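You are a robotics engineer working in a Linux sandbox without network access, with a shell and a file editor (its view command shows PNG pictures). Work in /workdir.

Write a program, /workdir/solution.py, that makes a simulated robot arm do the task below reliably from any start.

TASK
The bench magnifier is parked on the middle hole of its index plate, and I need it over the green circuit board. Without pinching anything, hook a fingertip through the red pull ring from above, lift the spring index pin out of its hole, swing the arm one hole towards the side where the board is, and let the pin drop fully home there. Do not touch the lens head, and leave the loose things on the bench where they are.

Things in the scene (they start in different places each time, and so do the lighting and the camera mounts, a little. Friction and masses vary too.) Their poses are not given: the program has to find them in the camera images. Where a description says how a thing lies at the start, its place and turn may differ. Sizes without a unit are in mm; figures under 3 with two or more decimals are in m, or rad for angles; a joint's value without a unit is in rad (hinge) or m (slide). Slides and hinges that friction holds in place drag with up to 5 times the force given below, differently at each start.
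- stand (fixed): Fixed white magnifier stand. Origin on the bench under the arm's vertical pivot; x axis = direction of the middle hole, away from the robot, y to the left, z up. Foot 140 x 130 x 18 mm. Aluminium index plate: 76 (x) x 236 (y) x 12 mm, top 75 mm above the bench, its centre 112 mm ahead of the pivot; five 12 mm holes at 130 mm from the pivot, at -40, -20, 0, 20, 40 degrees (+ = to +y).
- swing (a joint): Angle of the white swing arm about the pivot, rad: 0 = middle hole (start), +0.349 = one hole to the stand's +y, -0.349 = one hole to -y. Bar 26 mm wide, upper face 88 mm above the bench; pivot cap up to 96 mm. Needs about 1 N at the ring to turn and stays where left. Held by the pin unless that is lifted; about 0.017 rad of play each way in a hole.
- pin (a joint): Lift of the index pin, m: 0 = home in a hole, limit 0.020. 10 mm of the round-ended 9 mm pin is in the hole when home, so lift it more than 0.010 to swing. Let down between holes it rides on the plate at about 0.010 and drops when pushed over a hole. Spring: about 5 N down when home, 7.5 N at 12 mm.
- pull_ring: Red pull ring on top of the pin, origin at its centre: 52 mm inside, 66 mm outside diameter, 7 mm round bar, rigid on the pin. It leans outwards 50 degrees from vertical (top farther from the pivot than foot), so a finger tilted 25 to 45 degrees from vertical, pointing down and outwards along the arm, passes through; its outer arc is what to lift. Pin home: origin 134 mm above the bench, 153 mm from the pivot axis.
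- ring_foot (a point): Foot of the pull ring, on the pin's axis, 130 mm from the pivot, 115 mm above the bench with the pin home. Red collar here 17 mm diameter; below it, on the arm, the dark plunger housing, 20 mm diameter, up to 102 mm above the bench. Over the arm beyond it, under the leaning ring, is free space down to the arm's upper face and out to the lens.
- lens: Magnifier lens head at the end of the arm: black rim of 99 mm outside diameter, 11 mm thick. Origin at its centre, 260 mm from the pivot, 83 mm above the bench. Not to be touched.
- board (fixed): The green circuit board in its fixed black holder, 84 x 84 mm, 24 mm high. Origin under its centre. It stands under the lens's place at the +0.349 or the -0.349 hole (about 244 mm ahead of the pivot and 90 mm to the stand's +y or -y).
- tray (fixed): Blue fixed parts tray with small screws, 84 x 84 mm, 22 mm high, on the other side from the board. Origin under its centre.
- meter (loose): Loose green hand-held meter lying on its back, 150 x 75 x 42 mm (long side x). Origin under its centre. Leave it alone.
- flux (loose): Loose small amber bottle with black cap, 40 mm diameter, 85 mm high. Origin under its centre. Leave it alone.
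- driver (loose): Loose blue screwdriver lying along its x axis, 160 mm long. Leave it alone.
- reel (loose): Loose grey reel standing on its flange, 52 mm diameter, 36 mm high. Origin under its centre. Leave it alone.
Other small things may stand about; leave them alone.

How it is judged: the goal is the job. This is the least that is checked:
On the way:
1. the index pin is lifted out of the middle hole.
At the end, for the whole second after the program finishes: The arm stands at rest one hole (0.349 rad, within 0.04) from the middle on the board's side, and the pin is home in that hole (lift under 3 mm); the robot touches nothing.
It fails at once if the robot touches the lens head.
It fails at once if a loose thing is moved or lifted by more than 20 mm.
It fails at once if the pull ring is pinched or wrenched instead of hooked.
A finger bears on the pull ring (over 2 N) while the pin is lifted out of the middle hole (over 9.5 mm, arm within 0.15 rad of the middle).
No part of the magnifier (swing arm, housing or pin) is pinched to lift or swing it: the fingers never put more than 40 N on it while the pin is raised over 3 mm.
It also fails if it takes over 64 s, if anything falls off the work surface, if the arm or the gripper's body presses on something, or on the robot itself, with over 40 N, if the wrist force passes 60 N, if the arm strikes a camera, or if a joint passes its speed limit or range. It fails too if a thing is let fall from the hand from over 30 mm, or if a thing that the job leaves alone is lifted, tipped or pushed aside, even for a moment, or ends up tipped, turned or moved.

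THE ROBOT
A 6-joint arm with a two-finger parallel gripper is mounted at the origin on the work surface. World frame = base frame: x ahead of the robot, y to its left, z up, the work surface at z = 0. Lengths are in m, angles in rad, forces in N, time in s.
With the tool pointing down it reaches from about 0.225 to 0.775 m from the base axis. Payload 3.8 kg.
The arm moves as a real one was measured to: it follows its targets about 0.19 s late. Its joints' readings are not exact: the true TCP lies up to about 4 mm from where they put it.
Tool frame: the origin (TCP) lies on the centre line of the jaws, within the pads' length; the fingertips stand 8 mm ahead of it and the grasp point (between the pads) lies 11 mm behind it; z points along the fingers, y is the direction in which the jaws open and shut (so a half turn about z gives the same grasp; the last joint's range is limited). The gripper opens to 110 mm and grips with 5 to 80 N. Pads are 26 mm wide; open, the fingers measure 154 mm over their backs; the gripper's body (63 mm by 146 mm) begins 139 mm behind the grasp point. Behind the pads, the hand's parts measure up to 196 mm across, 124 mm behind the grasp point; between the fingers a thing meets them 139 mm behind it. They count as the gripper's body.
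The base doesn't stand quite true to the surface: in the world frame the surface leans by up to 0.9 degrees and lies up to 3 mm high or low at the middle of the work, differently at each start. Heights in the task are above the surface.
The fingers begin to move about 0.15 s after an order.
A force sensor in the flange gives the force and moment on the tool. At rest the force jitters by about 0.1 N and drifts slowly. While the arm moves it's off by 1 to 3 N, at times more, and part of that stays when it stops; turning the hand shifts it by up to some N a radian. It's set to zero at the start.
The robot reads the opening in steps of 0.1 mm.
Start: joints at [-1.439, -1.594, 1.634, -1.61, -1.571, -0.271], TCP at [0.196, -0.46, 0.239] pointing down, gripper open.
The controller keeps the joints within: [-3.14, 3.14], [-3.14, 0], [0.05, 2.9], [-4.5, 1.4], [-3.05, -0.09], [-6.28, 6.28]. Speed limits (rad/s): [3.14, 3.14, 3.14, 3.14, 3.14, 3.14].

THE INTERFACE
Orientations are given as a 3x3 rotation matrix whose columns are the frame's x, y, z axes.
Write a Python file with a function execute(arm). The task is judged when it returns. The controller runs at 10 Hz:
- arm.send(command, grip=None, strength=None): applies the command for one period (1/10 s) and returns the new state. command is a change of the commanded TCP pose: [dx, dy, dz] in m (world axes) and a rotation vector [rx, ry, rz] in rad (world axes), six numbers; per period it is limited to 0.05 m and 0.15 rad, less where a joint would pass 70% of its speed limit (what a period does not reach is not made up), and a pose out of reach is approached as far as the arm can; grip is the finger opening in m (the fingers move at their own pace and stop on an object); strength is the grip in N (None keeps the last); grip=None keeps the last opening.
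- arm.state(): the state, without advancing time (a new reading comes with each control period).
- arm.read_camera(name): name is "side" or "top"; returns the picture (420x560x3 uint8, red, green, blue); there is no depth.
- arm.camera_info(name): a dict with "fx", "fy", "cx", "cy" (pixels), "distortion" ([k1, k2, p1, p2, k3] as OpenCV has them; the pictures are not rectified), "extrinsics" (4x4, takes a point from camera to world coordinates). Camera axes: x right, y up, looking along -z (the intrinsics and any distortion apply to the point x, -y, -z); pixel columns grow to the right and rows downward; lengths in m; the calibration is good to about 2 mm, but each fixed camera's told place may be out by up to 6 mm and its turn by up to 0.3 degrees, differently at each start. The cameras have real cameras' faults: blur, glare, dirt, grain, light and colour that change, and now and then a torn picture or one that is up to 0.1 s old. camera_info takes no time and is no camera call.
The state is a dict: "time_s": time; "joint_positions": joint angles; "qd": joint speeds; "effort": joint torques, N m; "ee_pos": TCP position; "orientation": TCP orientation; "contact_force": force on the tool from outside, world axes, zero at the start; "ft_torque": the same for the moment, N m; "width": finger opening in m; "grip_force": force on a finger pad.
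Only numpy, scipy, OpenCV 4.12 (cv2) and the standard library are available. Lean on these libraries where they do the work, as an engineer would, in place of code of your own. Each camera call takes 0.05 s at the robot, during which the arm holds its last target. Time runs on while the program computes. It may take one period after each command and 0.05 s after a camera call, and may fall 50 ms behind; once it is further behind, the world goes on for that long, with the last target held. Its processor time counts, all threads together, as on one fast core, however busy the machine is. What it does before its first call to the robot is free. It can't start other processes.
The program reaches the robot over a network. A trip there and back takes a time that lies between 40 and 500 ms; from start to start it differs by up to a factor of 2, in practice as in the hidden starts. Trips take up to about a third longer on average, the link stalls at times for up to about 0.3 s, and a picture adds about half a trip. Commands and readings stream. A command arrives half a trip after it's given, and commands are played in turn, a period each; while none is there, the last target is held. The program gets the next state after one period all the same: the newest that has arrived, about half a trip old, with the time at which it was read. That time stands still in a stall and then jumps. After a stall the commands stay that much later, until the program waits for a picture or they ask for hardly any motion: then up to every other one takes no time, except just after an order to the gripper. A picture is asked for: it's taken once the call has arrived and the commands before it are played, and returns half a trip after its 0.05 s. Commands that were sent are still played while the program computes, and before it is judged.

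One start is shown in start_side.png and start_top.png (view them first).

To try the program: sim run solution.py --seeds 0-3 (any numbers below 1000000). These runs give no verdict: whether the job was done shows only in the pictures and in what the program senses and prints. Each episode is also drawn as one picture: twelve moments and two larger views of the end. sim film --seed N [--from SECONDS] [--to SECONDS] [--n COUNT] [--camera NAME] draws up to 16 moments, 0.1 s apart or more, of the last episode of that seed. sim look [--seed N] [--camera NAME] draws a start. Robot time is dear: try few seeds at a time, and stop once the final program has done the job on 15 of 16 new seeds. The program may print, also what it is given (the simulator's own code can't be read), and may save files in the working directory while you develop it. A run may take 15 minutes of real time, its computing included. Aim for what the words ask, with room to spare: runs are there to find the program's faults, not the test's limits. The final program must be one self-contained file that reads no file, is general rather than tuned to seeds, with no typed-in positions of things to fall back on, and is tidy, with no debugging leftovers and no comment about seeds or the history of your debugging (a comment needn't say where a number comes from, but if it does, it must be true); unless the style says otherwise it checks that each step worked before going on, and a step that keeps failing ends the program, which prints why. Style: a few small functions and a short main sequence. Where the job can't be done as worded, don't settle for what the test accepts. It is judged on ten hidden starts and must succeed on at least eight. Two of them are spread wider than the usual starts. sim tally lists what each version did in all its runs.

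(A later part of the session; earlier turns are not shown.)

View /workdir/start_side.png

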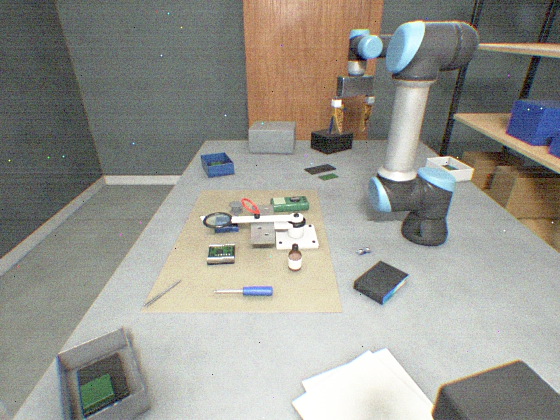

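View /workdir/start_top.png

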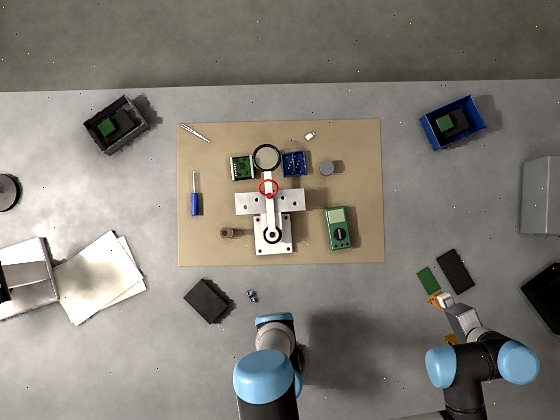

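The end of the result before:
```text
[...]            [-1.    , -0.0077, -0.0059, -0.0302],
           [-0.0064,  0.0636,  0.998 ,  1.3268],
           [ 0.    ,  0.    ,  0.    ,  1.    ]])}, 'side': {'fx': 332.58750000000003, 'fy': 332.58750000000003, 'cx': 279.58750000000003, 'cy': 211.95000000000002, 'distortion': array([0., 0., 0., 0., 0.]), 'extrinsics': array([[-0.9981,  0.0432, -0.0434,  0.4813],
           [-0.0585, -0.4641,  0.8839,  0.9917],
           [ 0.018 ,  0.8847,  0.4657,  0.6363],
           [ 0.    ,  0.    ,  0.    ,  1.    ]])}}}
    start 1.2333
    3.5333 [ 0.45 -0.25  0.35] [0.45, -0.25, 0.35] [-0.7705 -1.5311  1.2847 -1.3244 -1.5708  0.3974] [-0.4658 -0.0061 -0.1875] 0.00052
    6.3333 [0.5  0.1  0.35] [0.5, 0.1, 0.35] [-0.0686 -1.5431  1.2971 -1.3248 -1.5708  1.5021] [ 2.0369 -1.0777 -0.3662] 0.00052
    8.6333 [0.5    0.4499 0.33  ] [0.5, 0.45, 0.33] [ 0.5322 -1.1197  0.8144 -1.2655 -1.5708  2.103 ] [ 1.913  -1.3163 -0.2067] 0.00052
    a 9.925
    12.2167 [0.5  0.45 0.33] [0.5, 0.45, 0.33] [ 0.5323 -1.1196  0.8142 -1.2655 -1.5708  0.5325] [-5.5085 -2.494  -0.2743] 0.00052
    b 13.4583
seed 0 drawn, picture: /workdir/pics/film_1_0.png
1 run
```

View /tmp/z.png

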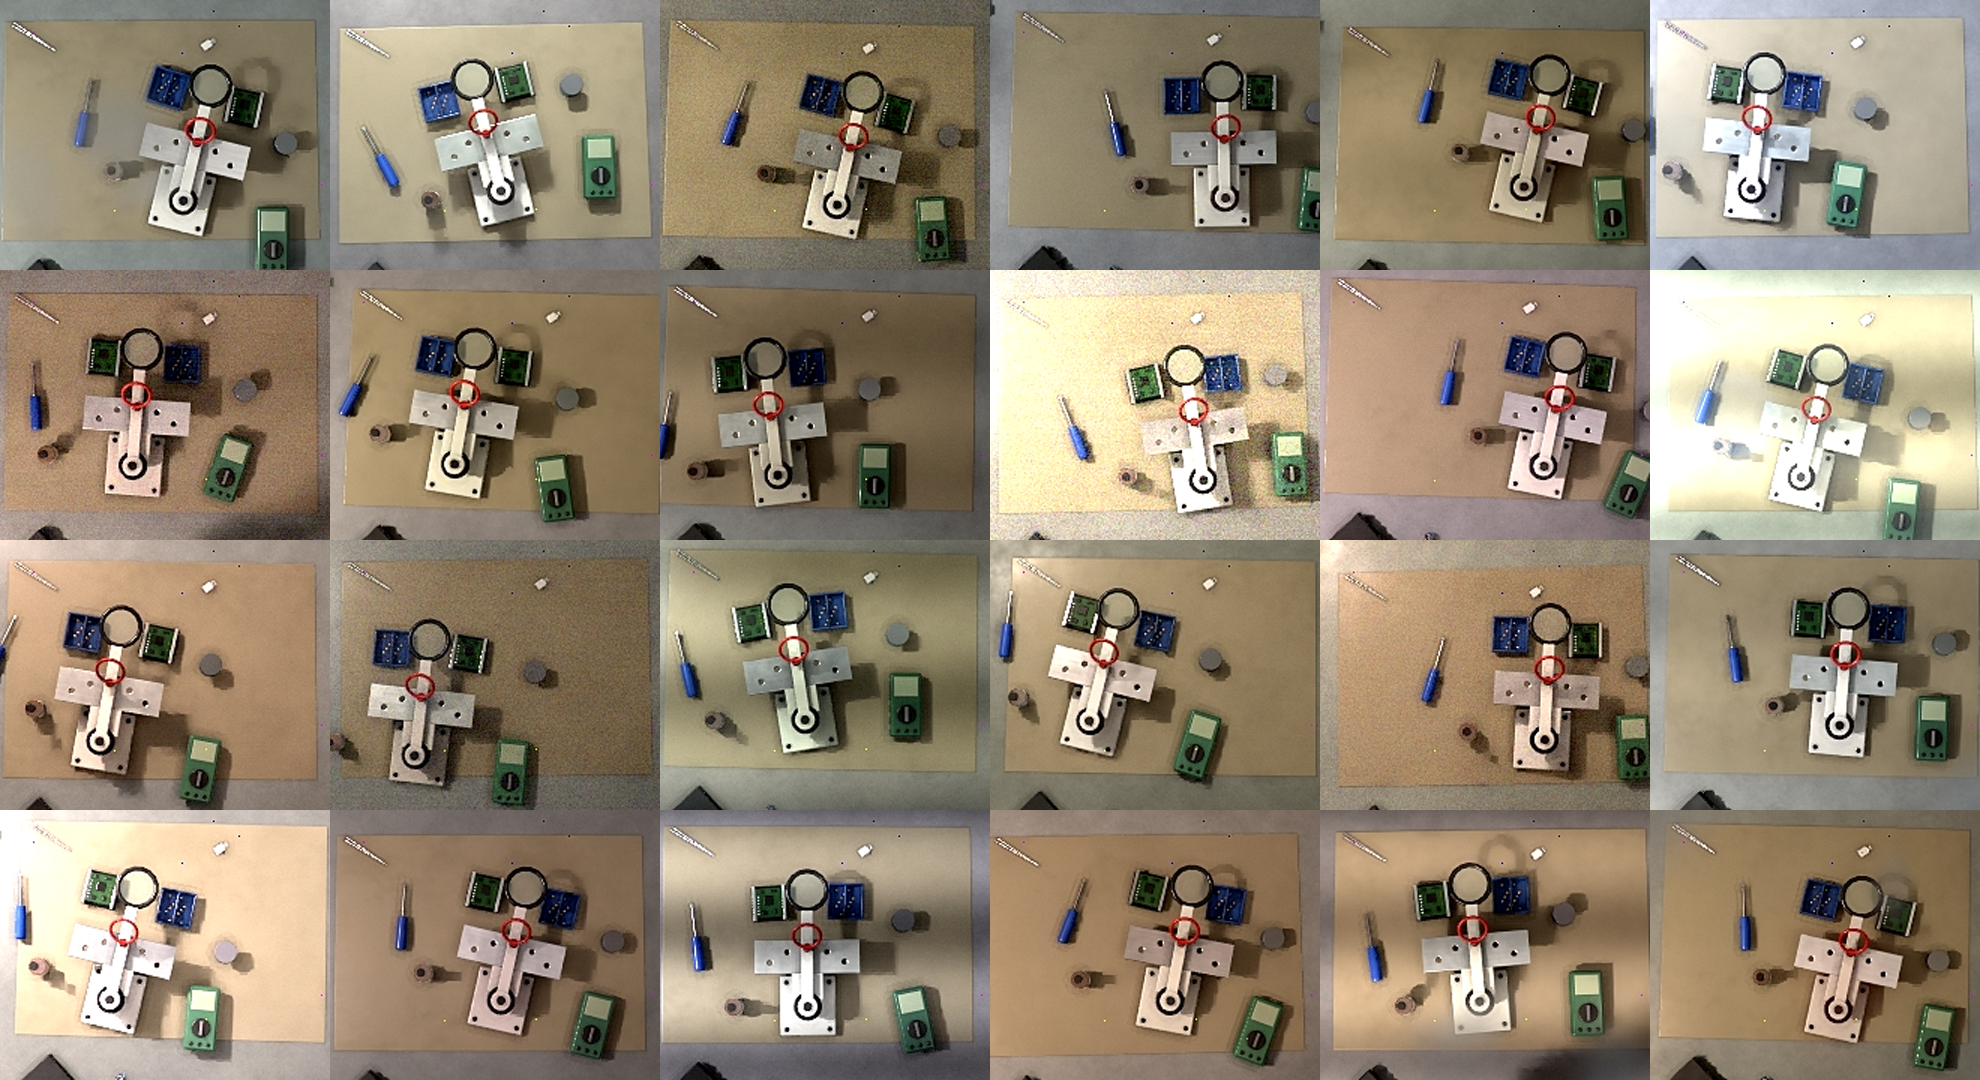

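```bash
cd /workdir; cat > /tmp/v.py <<'E'
import pickle,cv2,numpy as np
D,log=pickle.load(open('data/probe.pkl','rb'))
def proj(info,P):
    T=np.linalg.inv(info['extrinsics']); q=(np.atleast_2d(P)@T[:3,:3].T+T[:3,3])*[1,-1,-1]
    K=np.array([[info['fx'],0,info['cx']],[0,info['fy'],info['cy']],[0,0,1]])
    return cv2.projectPoints(q,np.zeros(3),np.zeros(3),K,np.array(info['distortion'],float))[0][:,0]
out=[]
for k in 'ab':
    im=np.mean(D[k]['side'],0).astype(np.uint8)[...,::-1]
    s=D[k]['s'];p=s['ee_pos'];R=s['orientation'];print(R)
    u=proj(D['info']['side'],p)[0]; x0,y0=int(u[0])-60,int(u[1])-125
    c=cv2.resize(im[y0:y0+150,x0:x0+120],None,fx=7,fy=7,interpolation=cv2.INTER_CUBIC)
    ax=0 if k=='b' else 1
    if abs(R[0,0])>.5: ax=0
    else: ax=1
    for z in np.arange(0.008,-0.15,-0.01):
        for l in (-.02,-.01,0,.01,.02):
            v=(proj(D['info']['side'],p+R[:,2]*z+R[:,ax]*l)[0]-[x0,y0]+.5)*7-.5
            cv2.circle(c,tuple(np.round(v).astype(int)),1,(0,255,0),-1)
    out.append(c)
cv2.imwrite('/tmp/z.png',np.hstack(out))
E
python3 /tmp/v.py
```

View /tmp/z.png

View /workdir/pics/film_1_0.png

```text
[[ 3.67321512e-06  1.00000000e+00  5.02916364e-06]
 [ 1.00000000e+00 -3.67320858e-06 -1.30091679e-06]
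 [-1.30089832e-06  5.02916842e-06 -1.00000000e+00]]
[[-1.00000000e+00 -3.49186714e-11 -5.31071163e-06]
 [ 4.33178168e-12  1.00000000e+00 -7.39082478e-06]
 [ 5.31071163e-06 -7.39082478e-06 -1.00000000e+00]]
```

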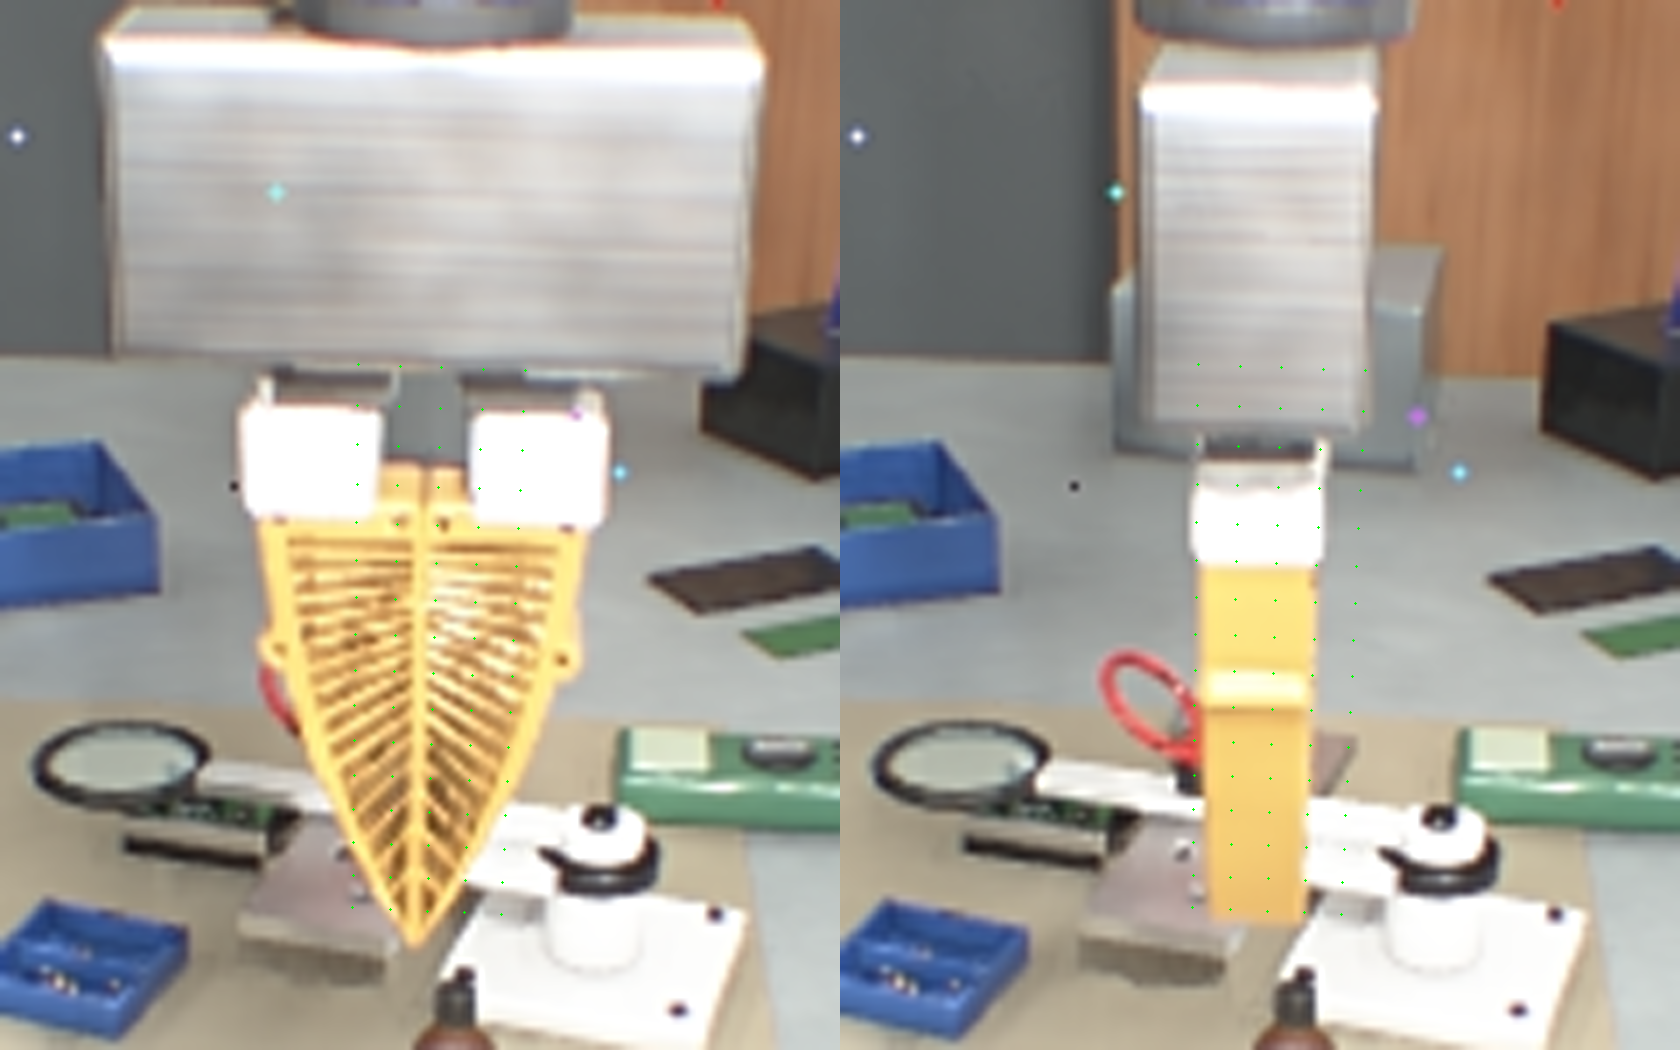

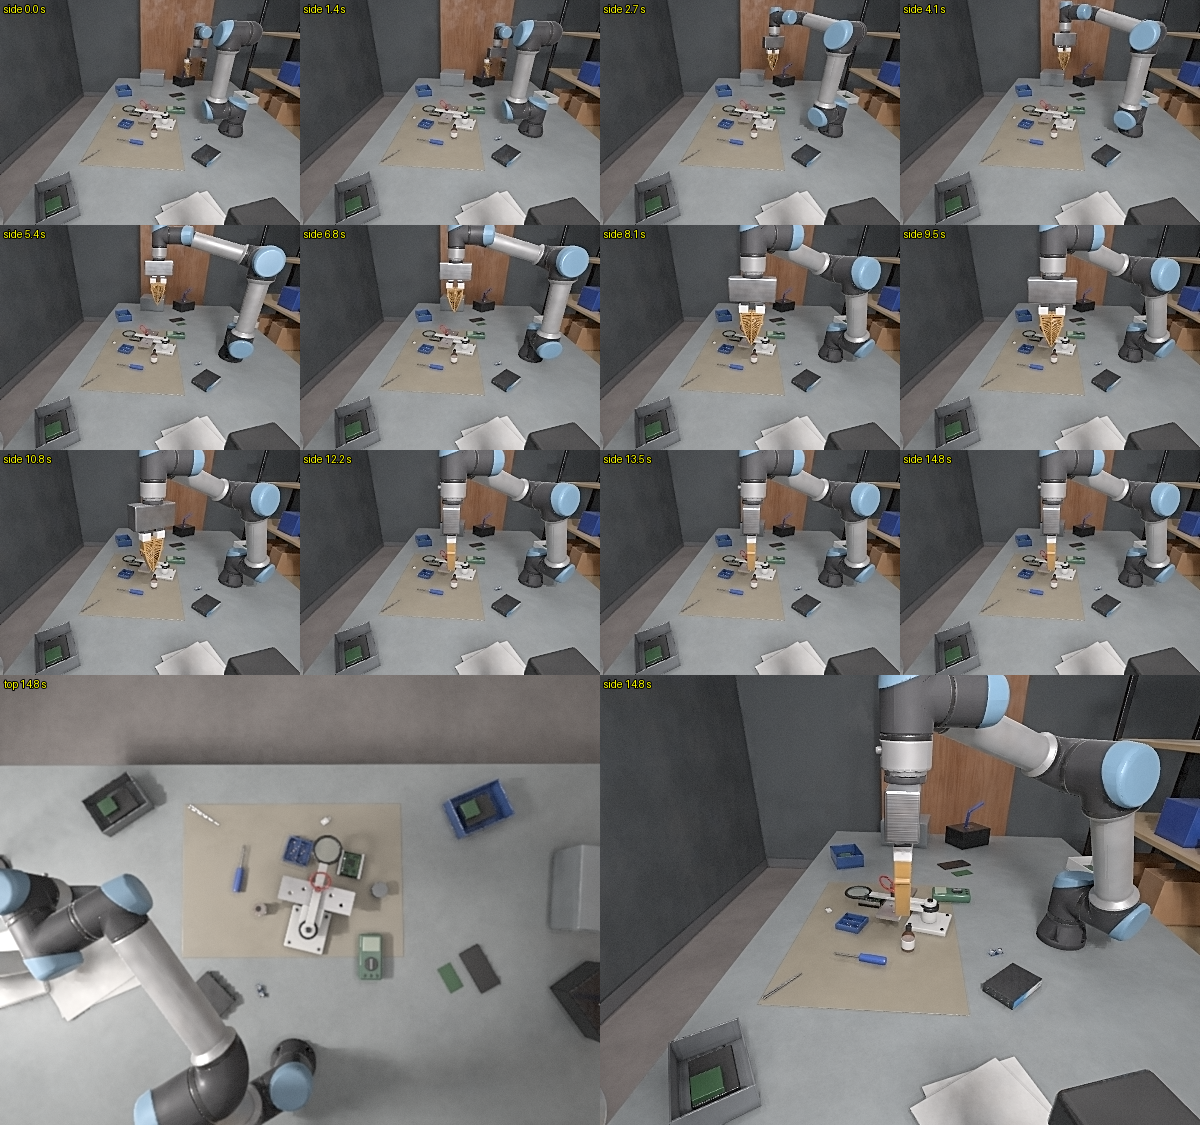

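```bash
cd /workdir; cat > /tmp/v2.py <<'E'
exec(open('/tmp/v.py').read().split('out=[]')[0])
im=np.median(D['start']['top'],0).astype(np.uint8)[...,::-1]
xs=np.arange(0.72,0.28,-0.0005); ys=np.arange(0.12,-0.30,-0.0005)
X,Y=np.meshgrid(xs,ys,indexing='ij')
uv=proj(D['info']['top'],np.c_[X.ravel(),Y.ravel(),np.full(X.size,0.088)]).reshape(*X.shape,2).astype(np.float32)
a=cv2.remap(im,uv,None,cv2.INTER_CUBIC)
s=np.median(D['start']['side'],0).astype(np.uint8)[...,::-1]
b=cv2.resize(s[170:280,210:330],None,fx=8,fy=8,interpolation=cv2.INTER_CUBIC)
cv2.imwrite('/tmp/z.png',np.hstack([a[:880],b[:880]]))
# kinematics
from scipy.optimize import least_squares
from scipy.spatial.transform import Rotation as Ro
d=[.1625,0,0,.1333,.0997,.0996];A=[0,-.425,-.3922,0,0,0];al=[np.pi/2,0,0,np.pi/2,-np.pi/2,0]
def fk(q):
    T=np.diag([-1,-1,1,1.]);out=[]
    for i in range(6):
        c,s,ca,sa=np.cos(q[i]),np.sin(q[i]),np.cos(al[i]),np.sin(al[i])
        T=T@np.array([[c,-s*ca,s*sa,A[i]*c],[s,c*ca,-c*sa,A[i]*s],[0,sa,ca,d[i]],[0,0,0,1]]);out.append(T)
    return out
s=D['start']['s'];T=np.eye(4);T[:3,:3]=s['orientation'];T[:3,3]=s['ee_pos']
tool=np.linalg.inv(fk(s['joint_positions'])[-1])@T;print(tool.round(3))
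t=np.radians(40)
for px in(.30,.38,.46):
  for py in(-.18,.18):
    for yaw in(-.75,0,.75):
        Z=Ro.from_euler('z',yaw).as_matrix();R=Z@np.array([[-np.cos(t),0,np.sin(t)],[0,1,0],[-np.sin(t),0,-np.cos(t)]])
        p=np.array([px,py,0])+Z@[.165,-.06,.12]
        f=lambda q:np.r_[(fk(q)[-1]@tool)[:3,3]-p,Ro.from_matrix((fk(q)[-1]@tool)[:3,:3]@R.T).as_rotvec()]
        r=least_squares(f,[-.3,-1.8,2.3,-2.7,-1.57,0]);print(px,py,yaw,r.x.round(2),round(r.cost,6),fk(r.x)[1][:3,3].round(2),fk(r.x)[3][:3,3].round(2))
E
python3 /tmp/v2.py
```

View /tmp/z.png

```text
[[ 0.    -1.     0.    -0.001]
 [ 1.     0.     0.    -0.   ]
 [-0.     0.     1.     0.233]
 [ 0.     0.     0.     1.   ]]
0.3 -0.18 -0.75 [-1.18 -1.84  2.56 -2.94 -1.3  -0.34] 0.0 [-0.04  0.11  0.57] [ 0.19 -0.12  0.31]
0.3 -0.18 0 [-1.16 -1.78  2.42 -2.54 -0.94 -1.05] 0.0 [-0.03  0.08  0.58] [ 0.21 -0.15  0.34]
0.3 -0.18 0.75 [-1.04 -1.72  2.23 -1.89 -0.89 -1.86] 0.0 [-0.03  0.06  0.58] [ 0.26 -0.17  0.39]
0.3 0.18 -0.75 [ 0.15 -1.96  2.58 -2.67 -2.1   0.77] 0.0 [-0.16 -0.02  0.55] [0.14 0.16 0.33]
0.3 0.18 0 [-0.06 -1.88  2.59 -2.98 -1.53 -0.04] 0.0 [-0.13  0.01  0.57] [0.17 0.12 0.31]
0.3 0.18 0.75 [-0.1  -1.8   2.49 -2.76 -1.06 -0.72] 0.0 [-0.1   0.01  0.58] [0.22 0.11 0.33]
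0.38 -0.18 -0.75 [-0.94 -1.63  2.41 -3.04 -1.45 -0.15] 0.0 [-0.01  0.02  0.59] [ 0.26 -0.13  0.31]
0.38 -0.18 0 [-0.96 -1.57  2.28 -2.73 -1.02 -0.83] 0.0 [-0.    0.    0.59] [ 0.28 -0.17  0.33]
0.38 -0.18 0.75 [-0.88 -1.54  2.1  -2.08 -0.87 -1.65] 0.0 [ 0.01 -0.01  0.59] [ 0.32 -0.18  0.38]
0.38 0.18 -0.75 [ 0.11 -1.72  2.43 -2.78 -2.08  0.73] 0.0 [-0.06 -0.01  0.58] [0.22 0.16 0.33]
0.38 0.18 0 [-0.04 -1.64  2.42 -3.05 -1.54 -0.03] 0.0 [-0.03  0.    0.59] [0.25 0.12 0.31]
0.38 0.18 0.75 [-0.08 -1.58  2.31 -2.82 -1.08 -0.7 ] 0.0 [-0.    0.    0.59] [0.3  0.11 0.33]
0.46 -0.18 -0.75 [-0.78 -1.45  2.23 -3.04 -1.55 -0.02] 0.0 [ 0.04 -0.03  0.58] [ 0.33 -0.14  0.31]
0.46 -0.18 0 [-0.81 -1.4   2.11 -2.81 -1.08 -0.68] 0.0 [ 0.05 -0.05  0.58] [ 0.35 -0.18  0.32]
0.46 -0.18 0.75 [-0.76 -1.37  1.94 -2.19 -0.87 -1.49] 0.0 [ 0.06 -0.06  0.58] [ 0.39 -0.19  0.37]
0.46 0.18 -0.75 [ 0.09 -1.53  2.26 -2.81 -2.07  0.71] 0.0 [0.02 0.   0.59] [0.3  0.16 0.33]
0.46 0.18 0 [-0.03 -1.45  2.23 -3.04 -1.55 -0.03] 0.0 [ 0.05 -0.    0.58] [0.33 0.12 0.31]
0.46 0.18 0.75 [-0.07 -1.4   2.11 -2.8  -1.08 -0.68] 0.0 [ 0.07 -0.    0.58] [0.38 0.11 0.33]
```

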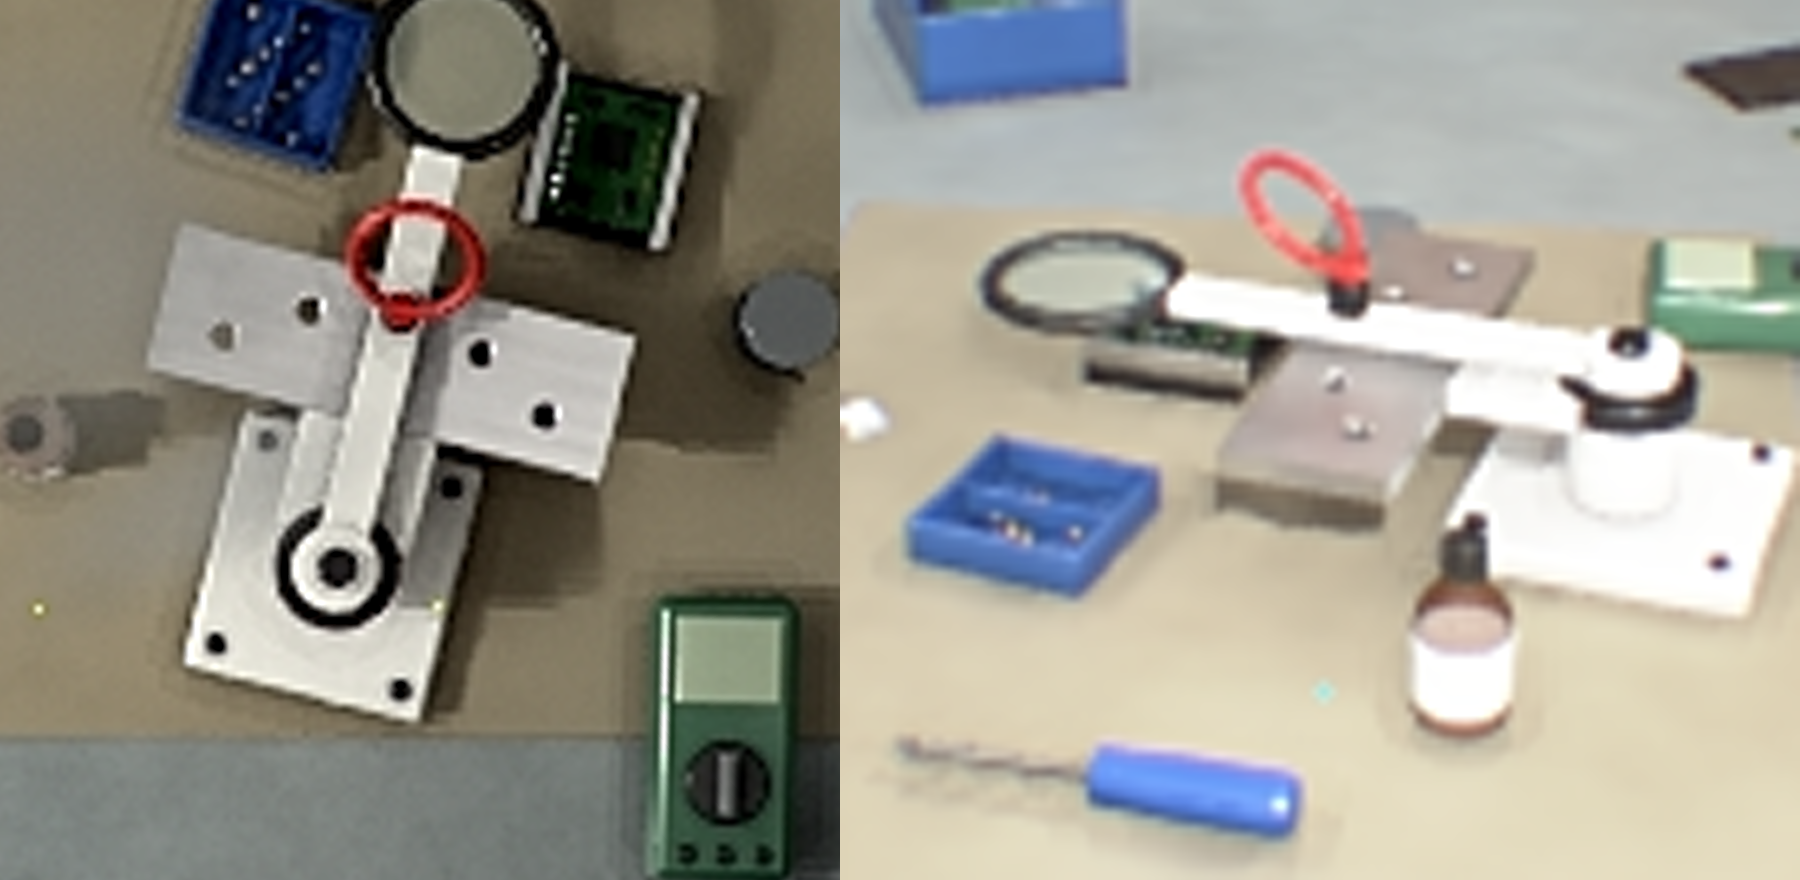

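```bash
cd /workdir; cat > vis.py <<'E'
import cv2
import numpy as np
from scipy import ndimage, optimize
from scipy.spatial.transform import Rotation

CAMERAS = ("top", "side")
X, Y, Z = np.eye(3)
HOLE_STEP = np.radians(20)
RING_CENTRE = np.array([0.153, 0, 0.134])
RING_UP = np.array([np.sin(np.radians(50)), 0, np.cos(np.radians(50))])
RING_RADIUS = 0.0295
LENS_CENTRE = np.array([0.260, 0, 0.086])

class Failure(Exception):
    pass

def turn(angle):
    return Rotation.from_rotvec(angle * Z).as_matrix()

def project(cam, points):
    pose = np.asarray(cam["extrinsics"])
    local = (np.reshape(points, (-1, 3)) - pose[:3, 3]) @ pose[:3, :3] * [1, -1, -1]
    matrix = np.array([[cam["fx"], 0, cam["cx"]], [0, cam["fy"], cam["cy"]], [0, 0, 1]])
    return cv2.projectPoints(local, np.zeros(3), np.zeros(3), matrix, np.asarray(cam["distortion"], float))[0][:, 0]

def colour_maps(image):
    r, g, b = cv2.split(cv2.GaussianBlur(image.astype(np.float32), (0, 0), 0.7))
    total = r + g + b + 40
    return {"red": (r - g - np.maximum(g - b, 0)) / total,
            "orange": (np.minimum(r, 1.5 * g) - b) / total,
            "green": (g - np.maximum(r, b)) / total,
            "blue": (b - np.maximum(r, g)) / total,
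            "dark": -np.log(total)}

def sample(image, pixels):
    return ndimage.map_coordinates(image, pixels.T[::-1], order=1, mode="nearest")

def circle(centre, radius, axis=X, count=36):
    a = np.linspace(0, 2 * np.pi, count, endpoint=False)[:, None]
    return centre + radius * (np.cos(a) * axis + np.sin(a) * Y)

def band(centre, radius, gap, axis=X):
    return circle(centre, radius, axis), np.vstack([circle(centre, radius + g, axis) for g in (-gap, gap)])

RING = band(RING_CENTRE, RING_RADIUS, 0.009, RING_UP)
LENS = band(LENS_CENTRE, 0.0455, 0.008)
COLLAR = band(0.075 * Z, 0.0265, 0.009)
CAP = (circle(0.096 * Z, 0.005), circle(0.096 * Z, 0.015))

def contrast(cam, image, mark, origin, yaw):
    on, off = (sample(image, project(cam, origin + p @ turn(yaw).T)) for p in mark)
    return on.mean() - off.mean()

def climb(score, start, step):
    start=np.asarray(start,float)
    simplex = np.vstack([np.zeros(len(start)), np.eye(len(start))])
    best = optimize.minimize(lambda v: -score(start + v * step), simplex[0], method="Nelder-Mead",
                             options={"initial_simplex": simplex, "xatol": 0.02, "fatol": 1e-4})
    return start + best.x * step

def back_project(cam, pixel, z):
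    xy = optimize.least_squares(lambda p: project(cam, [*p, z])[0] - pixel, cam["extrinsics"][:2, 3]).x
    return np.array([*xy, z])

def find_stand(cam, maps):
    def parts(pose):
        origin, yaw = np.array([*pose[:2], 0]), pose[2]
        return np.array([4 * contrast(cam, maps["red"], RING, origin, yaw)] +
                        [contrast(cam, maps["dark"], m, origin, yaw) for m in (LENS, COLLAR, CAP)])
    radius = np.linalg.norm(np.diff(project(cam, [[0.5,0,.134],[0.5,RING_RADIUS,.134]]),axis=0))
    red = np.clip(maps["red"]-ndimage.uniform_filter(maps["red"],9),0,None)
    blobs = cv2.GaussianBlur(red, (0, 0), radius)
    rows, cols = np.nonzero(blobs == ndimage.maximum_filter(blobs, 21))
    order = np.argsort(-blobs[rows, cols])[:4]
    print(blobs[rows,cols][order].round(4),end=' ')
E
cat > /tmp/t1.py <<'E'
import sys;sys.path.insert(0,'/workdir')
from vis import *
import pickle
D,log=pickle.load(open('data/probe.pkl','rb'))
out=[]
for s in (0,2,6,9,11,13,18,23):
    im=cv2.imread(f'data/look_top_{s}.png')[...,::-1];m=colour_maps(im)
    im2=cv2.imread(f'data/look_side_{s}.png')[...,::-1];m2=colour_maps(im2)
    f=lambda a:np.clip(a*600+60,0,255).astype(np.uint8)
    out.append(np.hstack([f(m['red'])[80:330,120:520],f(m['orange']*.6)[80:330,120:520],f(m2['red'])[80:330,120:420],f(m2['orange']*.6)[80:330,120:420]]))
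cv2.imwrite('/tmp/z.png',np.vstack(out))
E
python3 /tmp/t1.py
```

View /tmp/z.png

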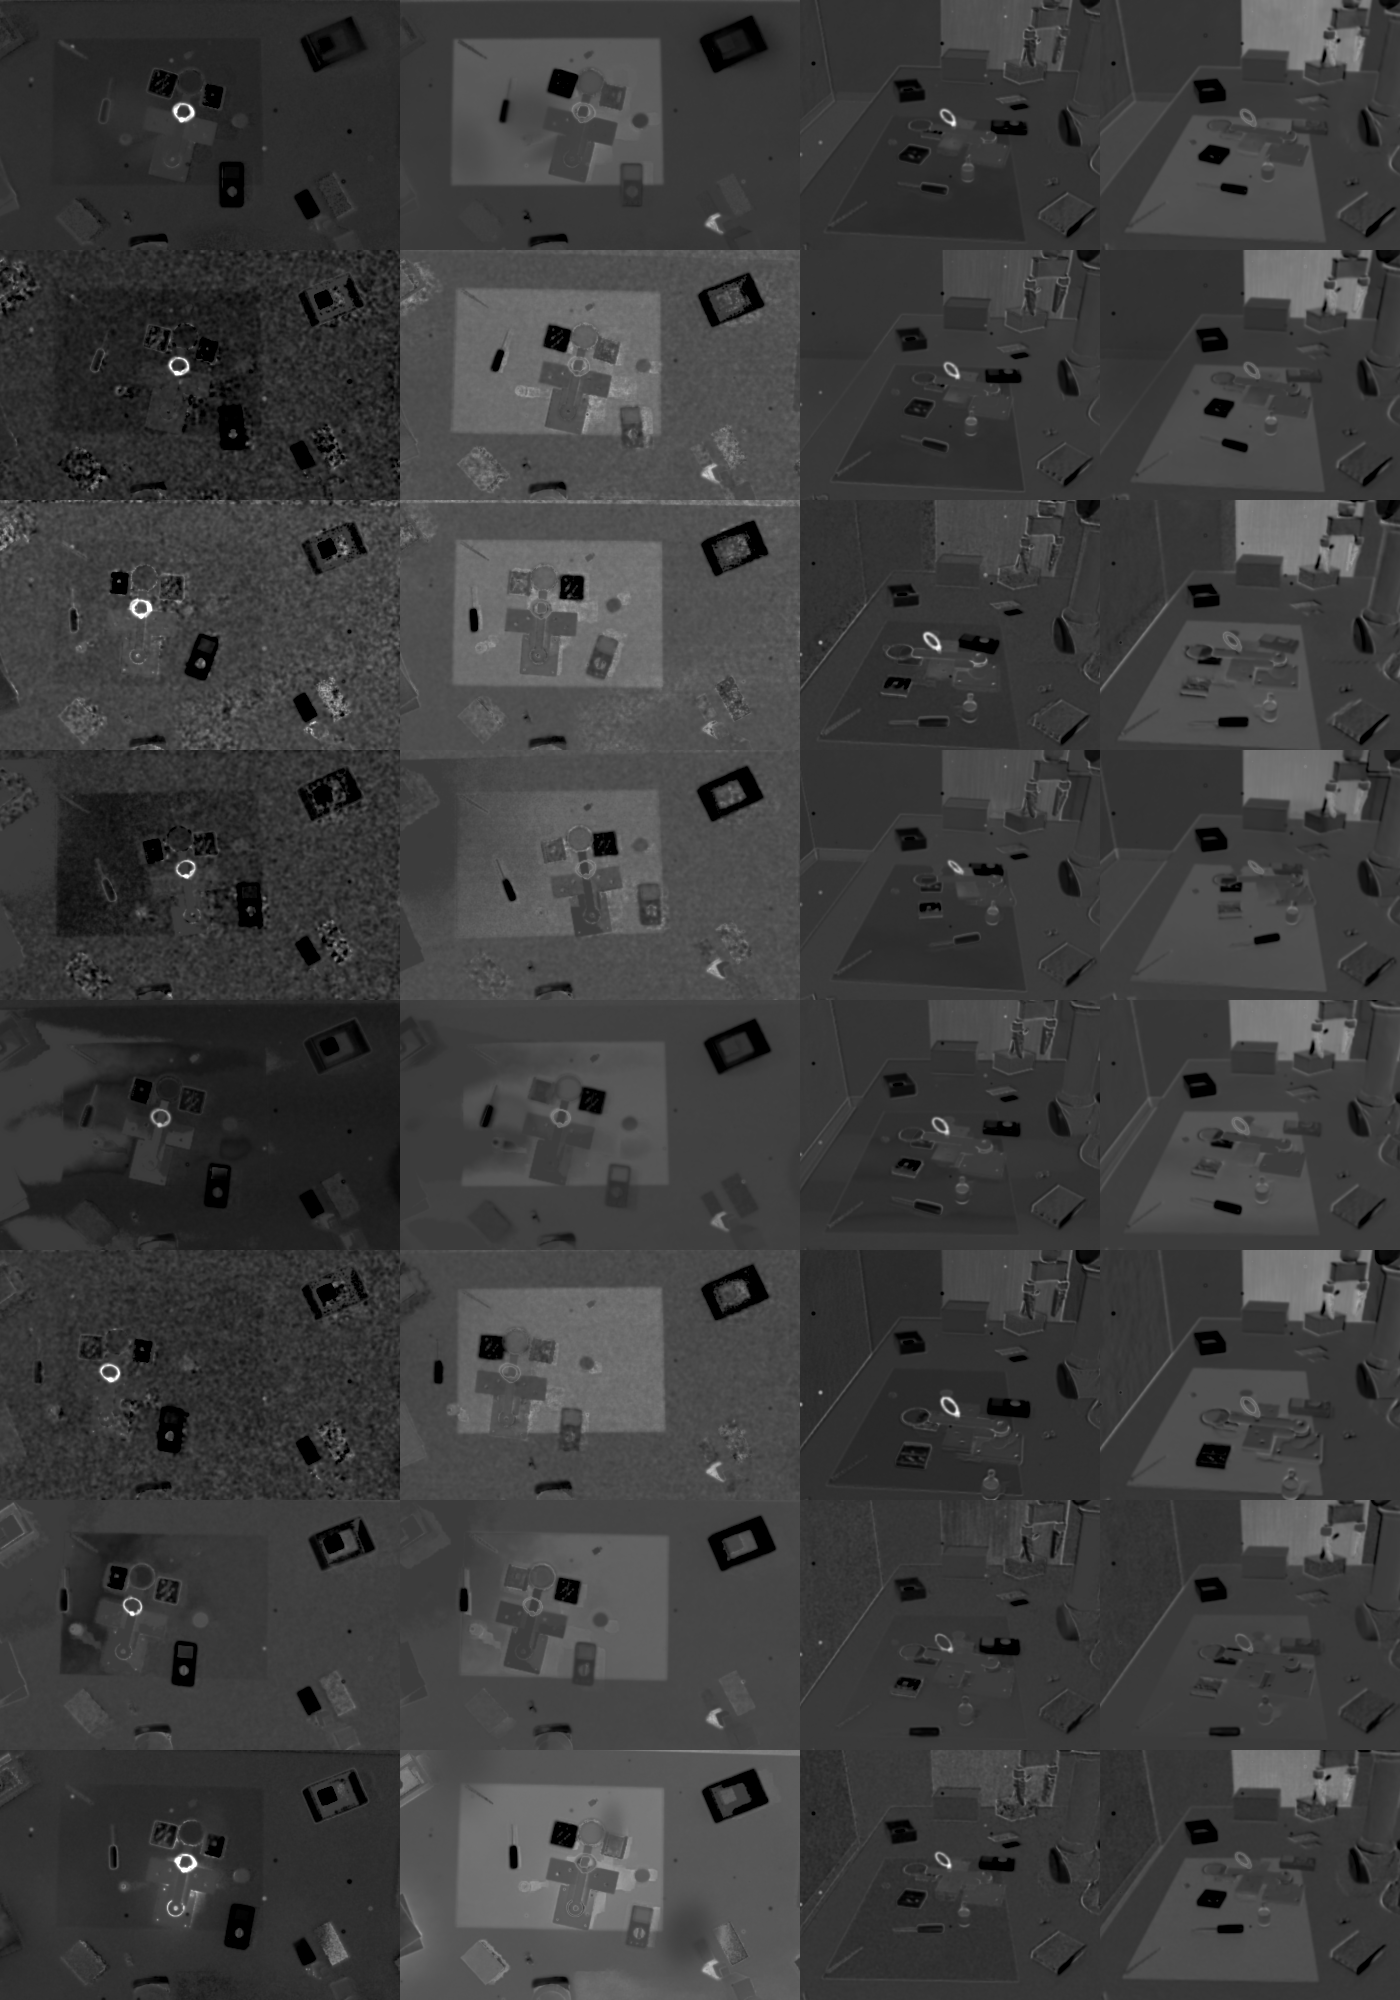

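```bash
cd /workdir; python3 - <<'E'
s=open('vis.py').read()
s=s[:s.index('def find_stand')]
s=s.replace('(r - g - np.maximum(g - b, 0)) / total','(r - g - np.maximum(g - b, 0)) / 100')
s+='''
def find_stand(cam, maps):
    def parts(pose):
        origin, yaw = np.array([*pose[:2], 0]), pose[2]
        return np.array([contrast(cam, maps["red"], RING, origin, yaw)] +
                        [contrast(cam, maps["dark"], m, origin, yaw) for m in (LENS, COLLAR, CAP)])
    red = np.clip(maps["red"] - ndimage.uniform_filter(maps["red"], 9), 0, None)
    blobs = cv2.GaussianBlur(red, (0, 0), 8)
    rows, cols = np.nonzero(blobs == ndimage.maximum_filter(blobs, 21))
    guesses = []
    for i in np.argsort(-blobs[rows, cols])[:3]:
        ring = back_project(cam, [cols[i], rows[i]], RING_CENTRE[2])
        poses = [[*(ring - turn(yaw) @ RING_CENTRE)[:2], yaw] for yaw in np.arange(-1.0, 1.0, 0.025)]
        guesses += sorted(poses, key=lambda p: -parts(p).sum())[:2]
    fits = [climb(lambda p: parts(p).sum(), g, [0.004, 0.004, 0.02]) for g in guesses]
    pose = max(fits, key=lambda p: parts(p).sum())
    print(pose.round(4), parts(pose).round(2), [round(parts(p).sum(),2) for p in fits], end=' ')
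    return np.array([*pose[:2], 0]), pose[2]

def board_side(cam, maps, origin, yaw):
    patch = np.vstack([circle([0.260, 0, 0.02], r) for r in (0.012, 0.020, 0.028)])
    left, right = (sample(maps["green"] - maps["blue"], project(cam, origin + patch @ turn(yaw + s * HOLE_STEP).T)).mean() for s in (1, -1))
    print(round(left,2),round(right,2),end=' ')
    return 1 if left > right else -1
'''
open('vis.py','w').write(s)
E
cat > /tmp/t1.py <<'E'
import sys,time;sys.path.insert(0,'/workdir')
from vis import *
import pickle
D,log=pickle.load(open('data/probe.pkl','rb'));cam=D['info']['top']
out=[]
for s in range(24):
    im=cv2.imread(f'data/look_top_{s}.png')[...,::-1];t=time.time();m=colour_maps(im)
    o,y=find_stand(cam,m);print(board_side(cam,m,o,y),round(time.time()-t,2))
    c=project(cam,o+turn(y)@[.14,0,.09])[0].astype(int)-[35,60]
    v=cv2.resize(im[c[1]:c[1]+120,c[0]:c[0]+70,::-1],None,fx=3.5,fy=3.5,interpolation=cv2.INTER_CUBIC)
    for mk in (RING,LENS,COLLAR,CAP):
        for u in project(cam,o+mk[0]@turn(y).T): cv2.circle(v,tuple(np.round((u-c+.5)*3.5-.5).astype(int)),1,(0,255,0),-1)
    out.append(v)
cv2.imwrite('/tmp/z.png',np.vstack([np.hstack(out[i*8:i*8+8]) for i in range(3)]))
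E
python3 /tmp/t1.py
```

View /tmp/z.png

```text
[ 0.4363 -0.0483 -0.2432] [0.65 0.78 1.26 1.57] [np.float32(4.27), np.float32(4.27), np.float32(0.14), np.float32(0.14), np.float32(0.87), np.float32(0.36)] -0.45 0.35 -1 0.28
[ 0.4565 -0.0223  0.2471] [0.54 0.33 1.1  1.17] [np.float32(3.14), np.float32(3.14), np.float32(0.21), np.float32(0.07), np.float32(0.16), np.float32(0.16)] -0.33 0.21 -1 0.3
[ 0.4266 -0.0349 -0.238 ] [0.49 0.34 1.4  1.95] [np.float32(4.18), np.float32(4.18), np.float32(0.41), np.float32(0.41), np.float32(0.12), np.float32(0.12)] -0.32 0.43 -1 0.31
[ 0.4404 -0.1623  0.0119] [0.42 0.6  1.19 1.27] [np.float32(3.48), np.float32(3.48), np.float32(0.75), np.float32(0.75), np.float32(0.2), np.float32(0.05)] -0.53 0.34 -1 0.32
[ 0.4651 -0.0936 -0.239 ] [0.52 0.27 1.27 1.47] [np.float32(3.53), np.float32(3.53), np.float32(0.14), np.float32(0.01), np.float32(0.36), np.float32(0.36)] -0.39 0.34 -1 0.36
[ 0.4616  0.1303 -0.1183] [0.65 0.5  1.1  1.29] [np.float32(3.55), np.float32(3.55), np.float32(0.1), np.float32(0.1), np.float32(0.07), np.float32(0.07)] 0.11 -0.41 1 0.29
[ 0.4472  0.0623 -0.0822] [0.57 0.75 1.36 1.73] [np.float32(4.41), np.float32(4.41), np.float32(0.59), np.float32(0.59), np.float32(0.14), np.float32(0.14)] 0.33 -0.33 1 0.29
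[ 0.4513  0.079  -0.1761] [0.67 0.71 1.36 1.83] [np.float32(4.57), np.float32(4.57), np.float32(0.12), np.float32(0.03), np.float32(0.7), np.float32(0.67)] -0.35 0.4 -1 0.31
[0.4272 0.0942 0.1064] [0.55 0.74 1.28 1.99] [np.float32(4.56), np.float32(4.56), np.float32(0.08), np.float32(0.08), np.float32(0.29), np.float32(0.29)] 0.43 -0.42 1 0.31
[ 0.4139 -0.1149  0.1504] [0.66 0.27 1.12 1.21] [np.float32(3.26), np.float32(3.26), np.float32(0.6), np.float32(0.66), np.float32(0.1), np.float32(0.11)] 0.26 -0.25 1 0.31
[ 0.4354 -0.1604 -0.1035] [ 0.11  0.47 -0.03  0.65] [np.float32(1.2), np.float32(1.2), np.float32(0.08), np.float32(0.58), np.float32(0.21), np.float32(0.06)] -0.45 0.29 -1 0.36
[ 0.4154 -0.0035 -0.0622] [0.55 0.02 0.02 0.44] [np.float32(1.03), np.float32(1.03), np.float32(0.28), np.float32(0.37), np.float32(0.06), np.float32(0.09)] 0.12 -0.17 1 0.29
[ 0.4354  0.1337 -0.1816] [0.54 0.61 1.32 1.57] [np.float32(4.05), np.float32(4.05), np.float32(0.15), np.float32(0.14), np.float32(0.43), np.float32(0.43)] -0.25 0.26 -1 0.33
[ 0.4046  0.1667 -0.1308] [0.39 0.39 1.16 1.48] [np.float32(3.43), np.float32(3.43), np.float32(0.59), np.float32(0.59), np.float32(0.55), np.float32(0.37)] -0.27 0.26 -1 0.32
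[0.482  0.0339 0.1433] [0.62 0.66 1.3  1.73] [np.float32(4.31), np.float32(4.31), np.float32(0.06), np.float32(0.06), np.float32(0.06), np.float32(0.05)] 0.24 -0.31 1 0.28
[ 0.4798  0.1344 -0.2496] [0.51 0.3  1.3  1.47] [np.float32(3.57), np.float32(3.57), np.float32(0.14), np.float32(0.14), np.float32(0.22), np.float32(0.23)] 0.14 -0.25 1 0.32
[ 0.4368 -0.139  -0.0563] [0.54 0.32 1.42 1.89] [np.float32(4.17), np.float32(4.17), np.float32(0.02), np.float32(0.02), np.float32(0.19), np.float32(0.11)] -0.35 0.27 -1 0.29
[ 0.4691 -0.0627 -0.0871] [0.57 0.77 1.47 1.84] [np.float32(4.64), np.float32(4.64), np.float32(0.4), np.float32(0.4), np.float32(0.26), np.float32(0.26)] 0.37 -0.45 1 0.31
[ 0.4533  0.0848 -0.0553] [ 0.69 -0.02  0.05  0.86] [np.float32(1.58), np.float32(1.58), np.float32(0.13), np.float32(0.15), np.float32(0.33), np.float32(0.33)] 0.11 -0.28 1 0.33
[ 0.4578 -0.0219 -0.2313] [0.41 0.54 1.28 1.56] [np.float32(3.79), np.float32(3.79), np.float32(0.15), np.float32(0.15), np.float32(0.55), np.float32(0.55)] 0.31 -0.46 1 0.3
[0.4465 0.0021 0.1756] [0.41 0.05 0.03 0.85] [np.float32(1.34), np.float32(1.34), np.float32(0.71), np.float32(0.71), np.float32(0.25), np.float32(0.07)] 0.19 -0.49 1 0.34
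[ 0.4572 -0.0421 -0.2021] [0.59 0.7  1.36 1.37] [np.float32(4.02), np.float32(4.02), np.float32(0.17), np.float32(0.17), np.float32(0.55), np.float32(0.68)] 0.3 -0.44 1 0.36
[0.4574 0.0028 0.0761] [0.6  0.83 0.68 0.83] [np.float32(2.94), np.float32(2.94), np.float32(0.21), np.float32(0.21), np.float32(0.08), np.float32(0.08)] 0.35 -0.39 1 0.28
[ 0.4374 -0.0597 -0.2283] [0.37 0.36 1.2  1.35] [np.float32(3.29), np.float32(1.2), np.float32(0.22), np.float32(0.22), np.float32(0.35), np.float32(0.35)] -0.34 0.16 -1 0.29
```

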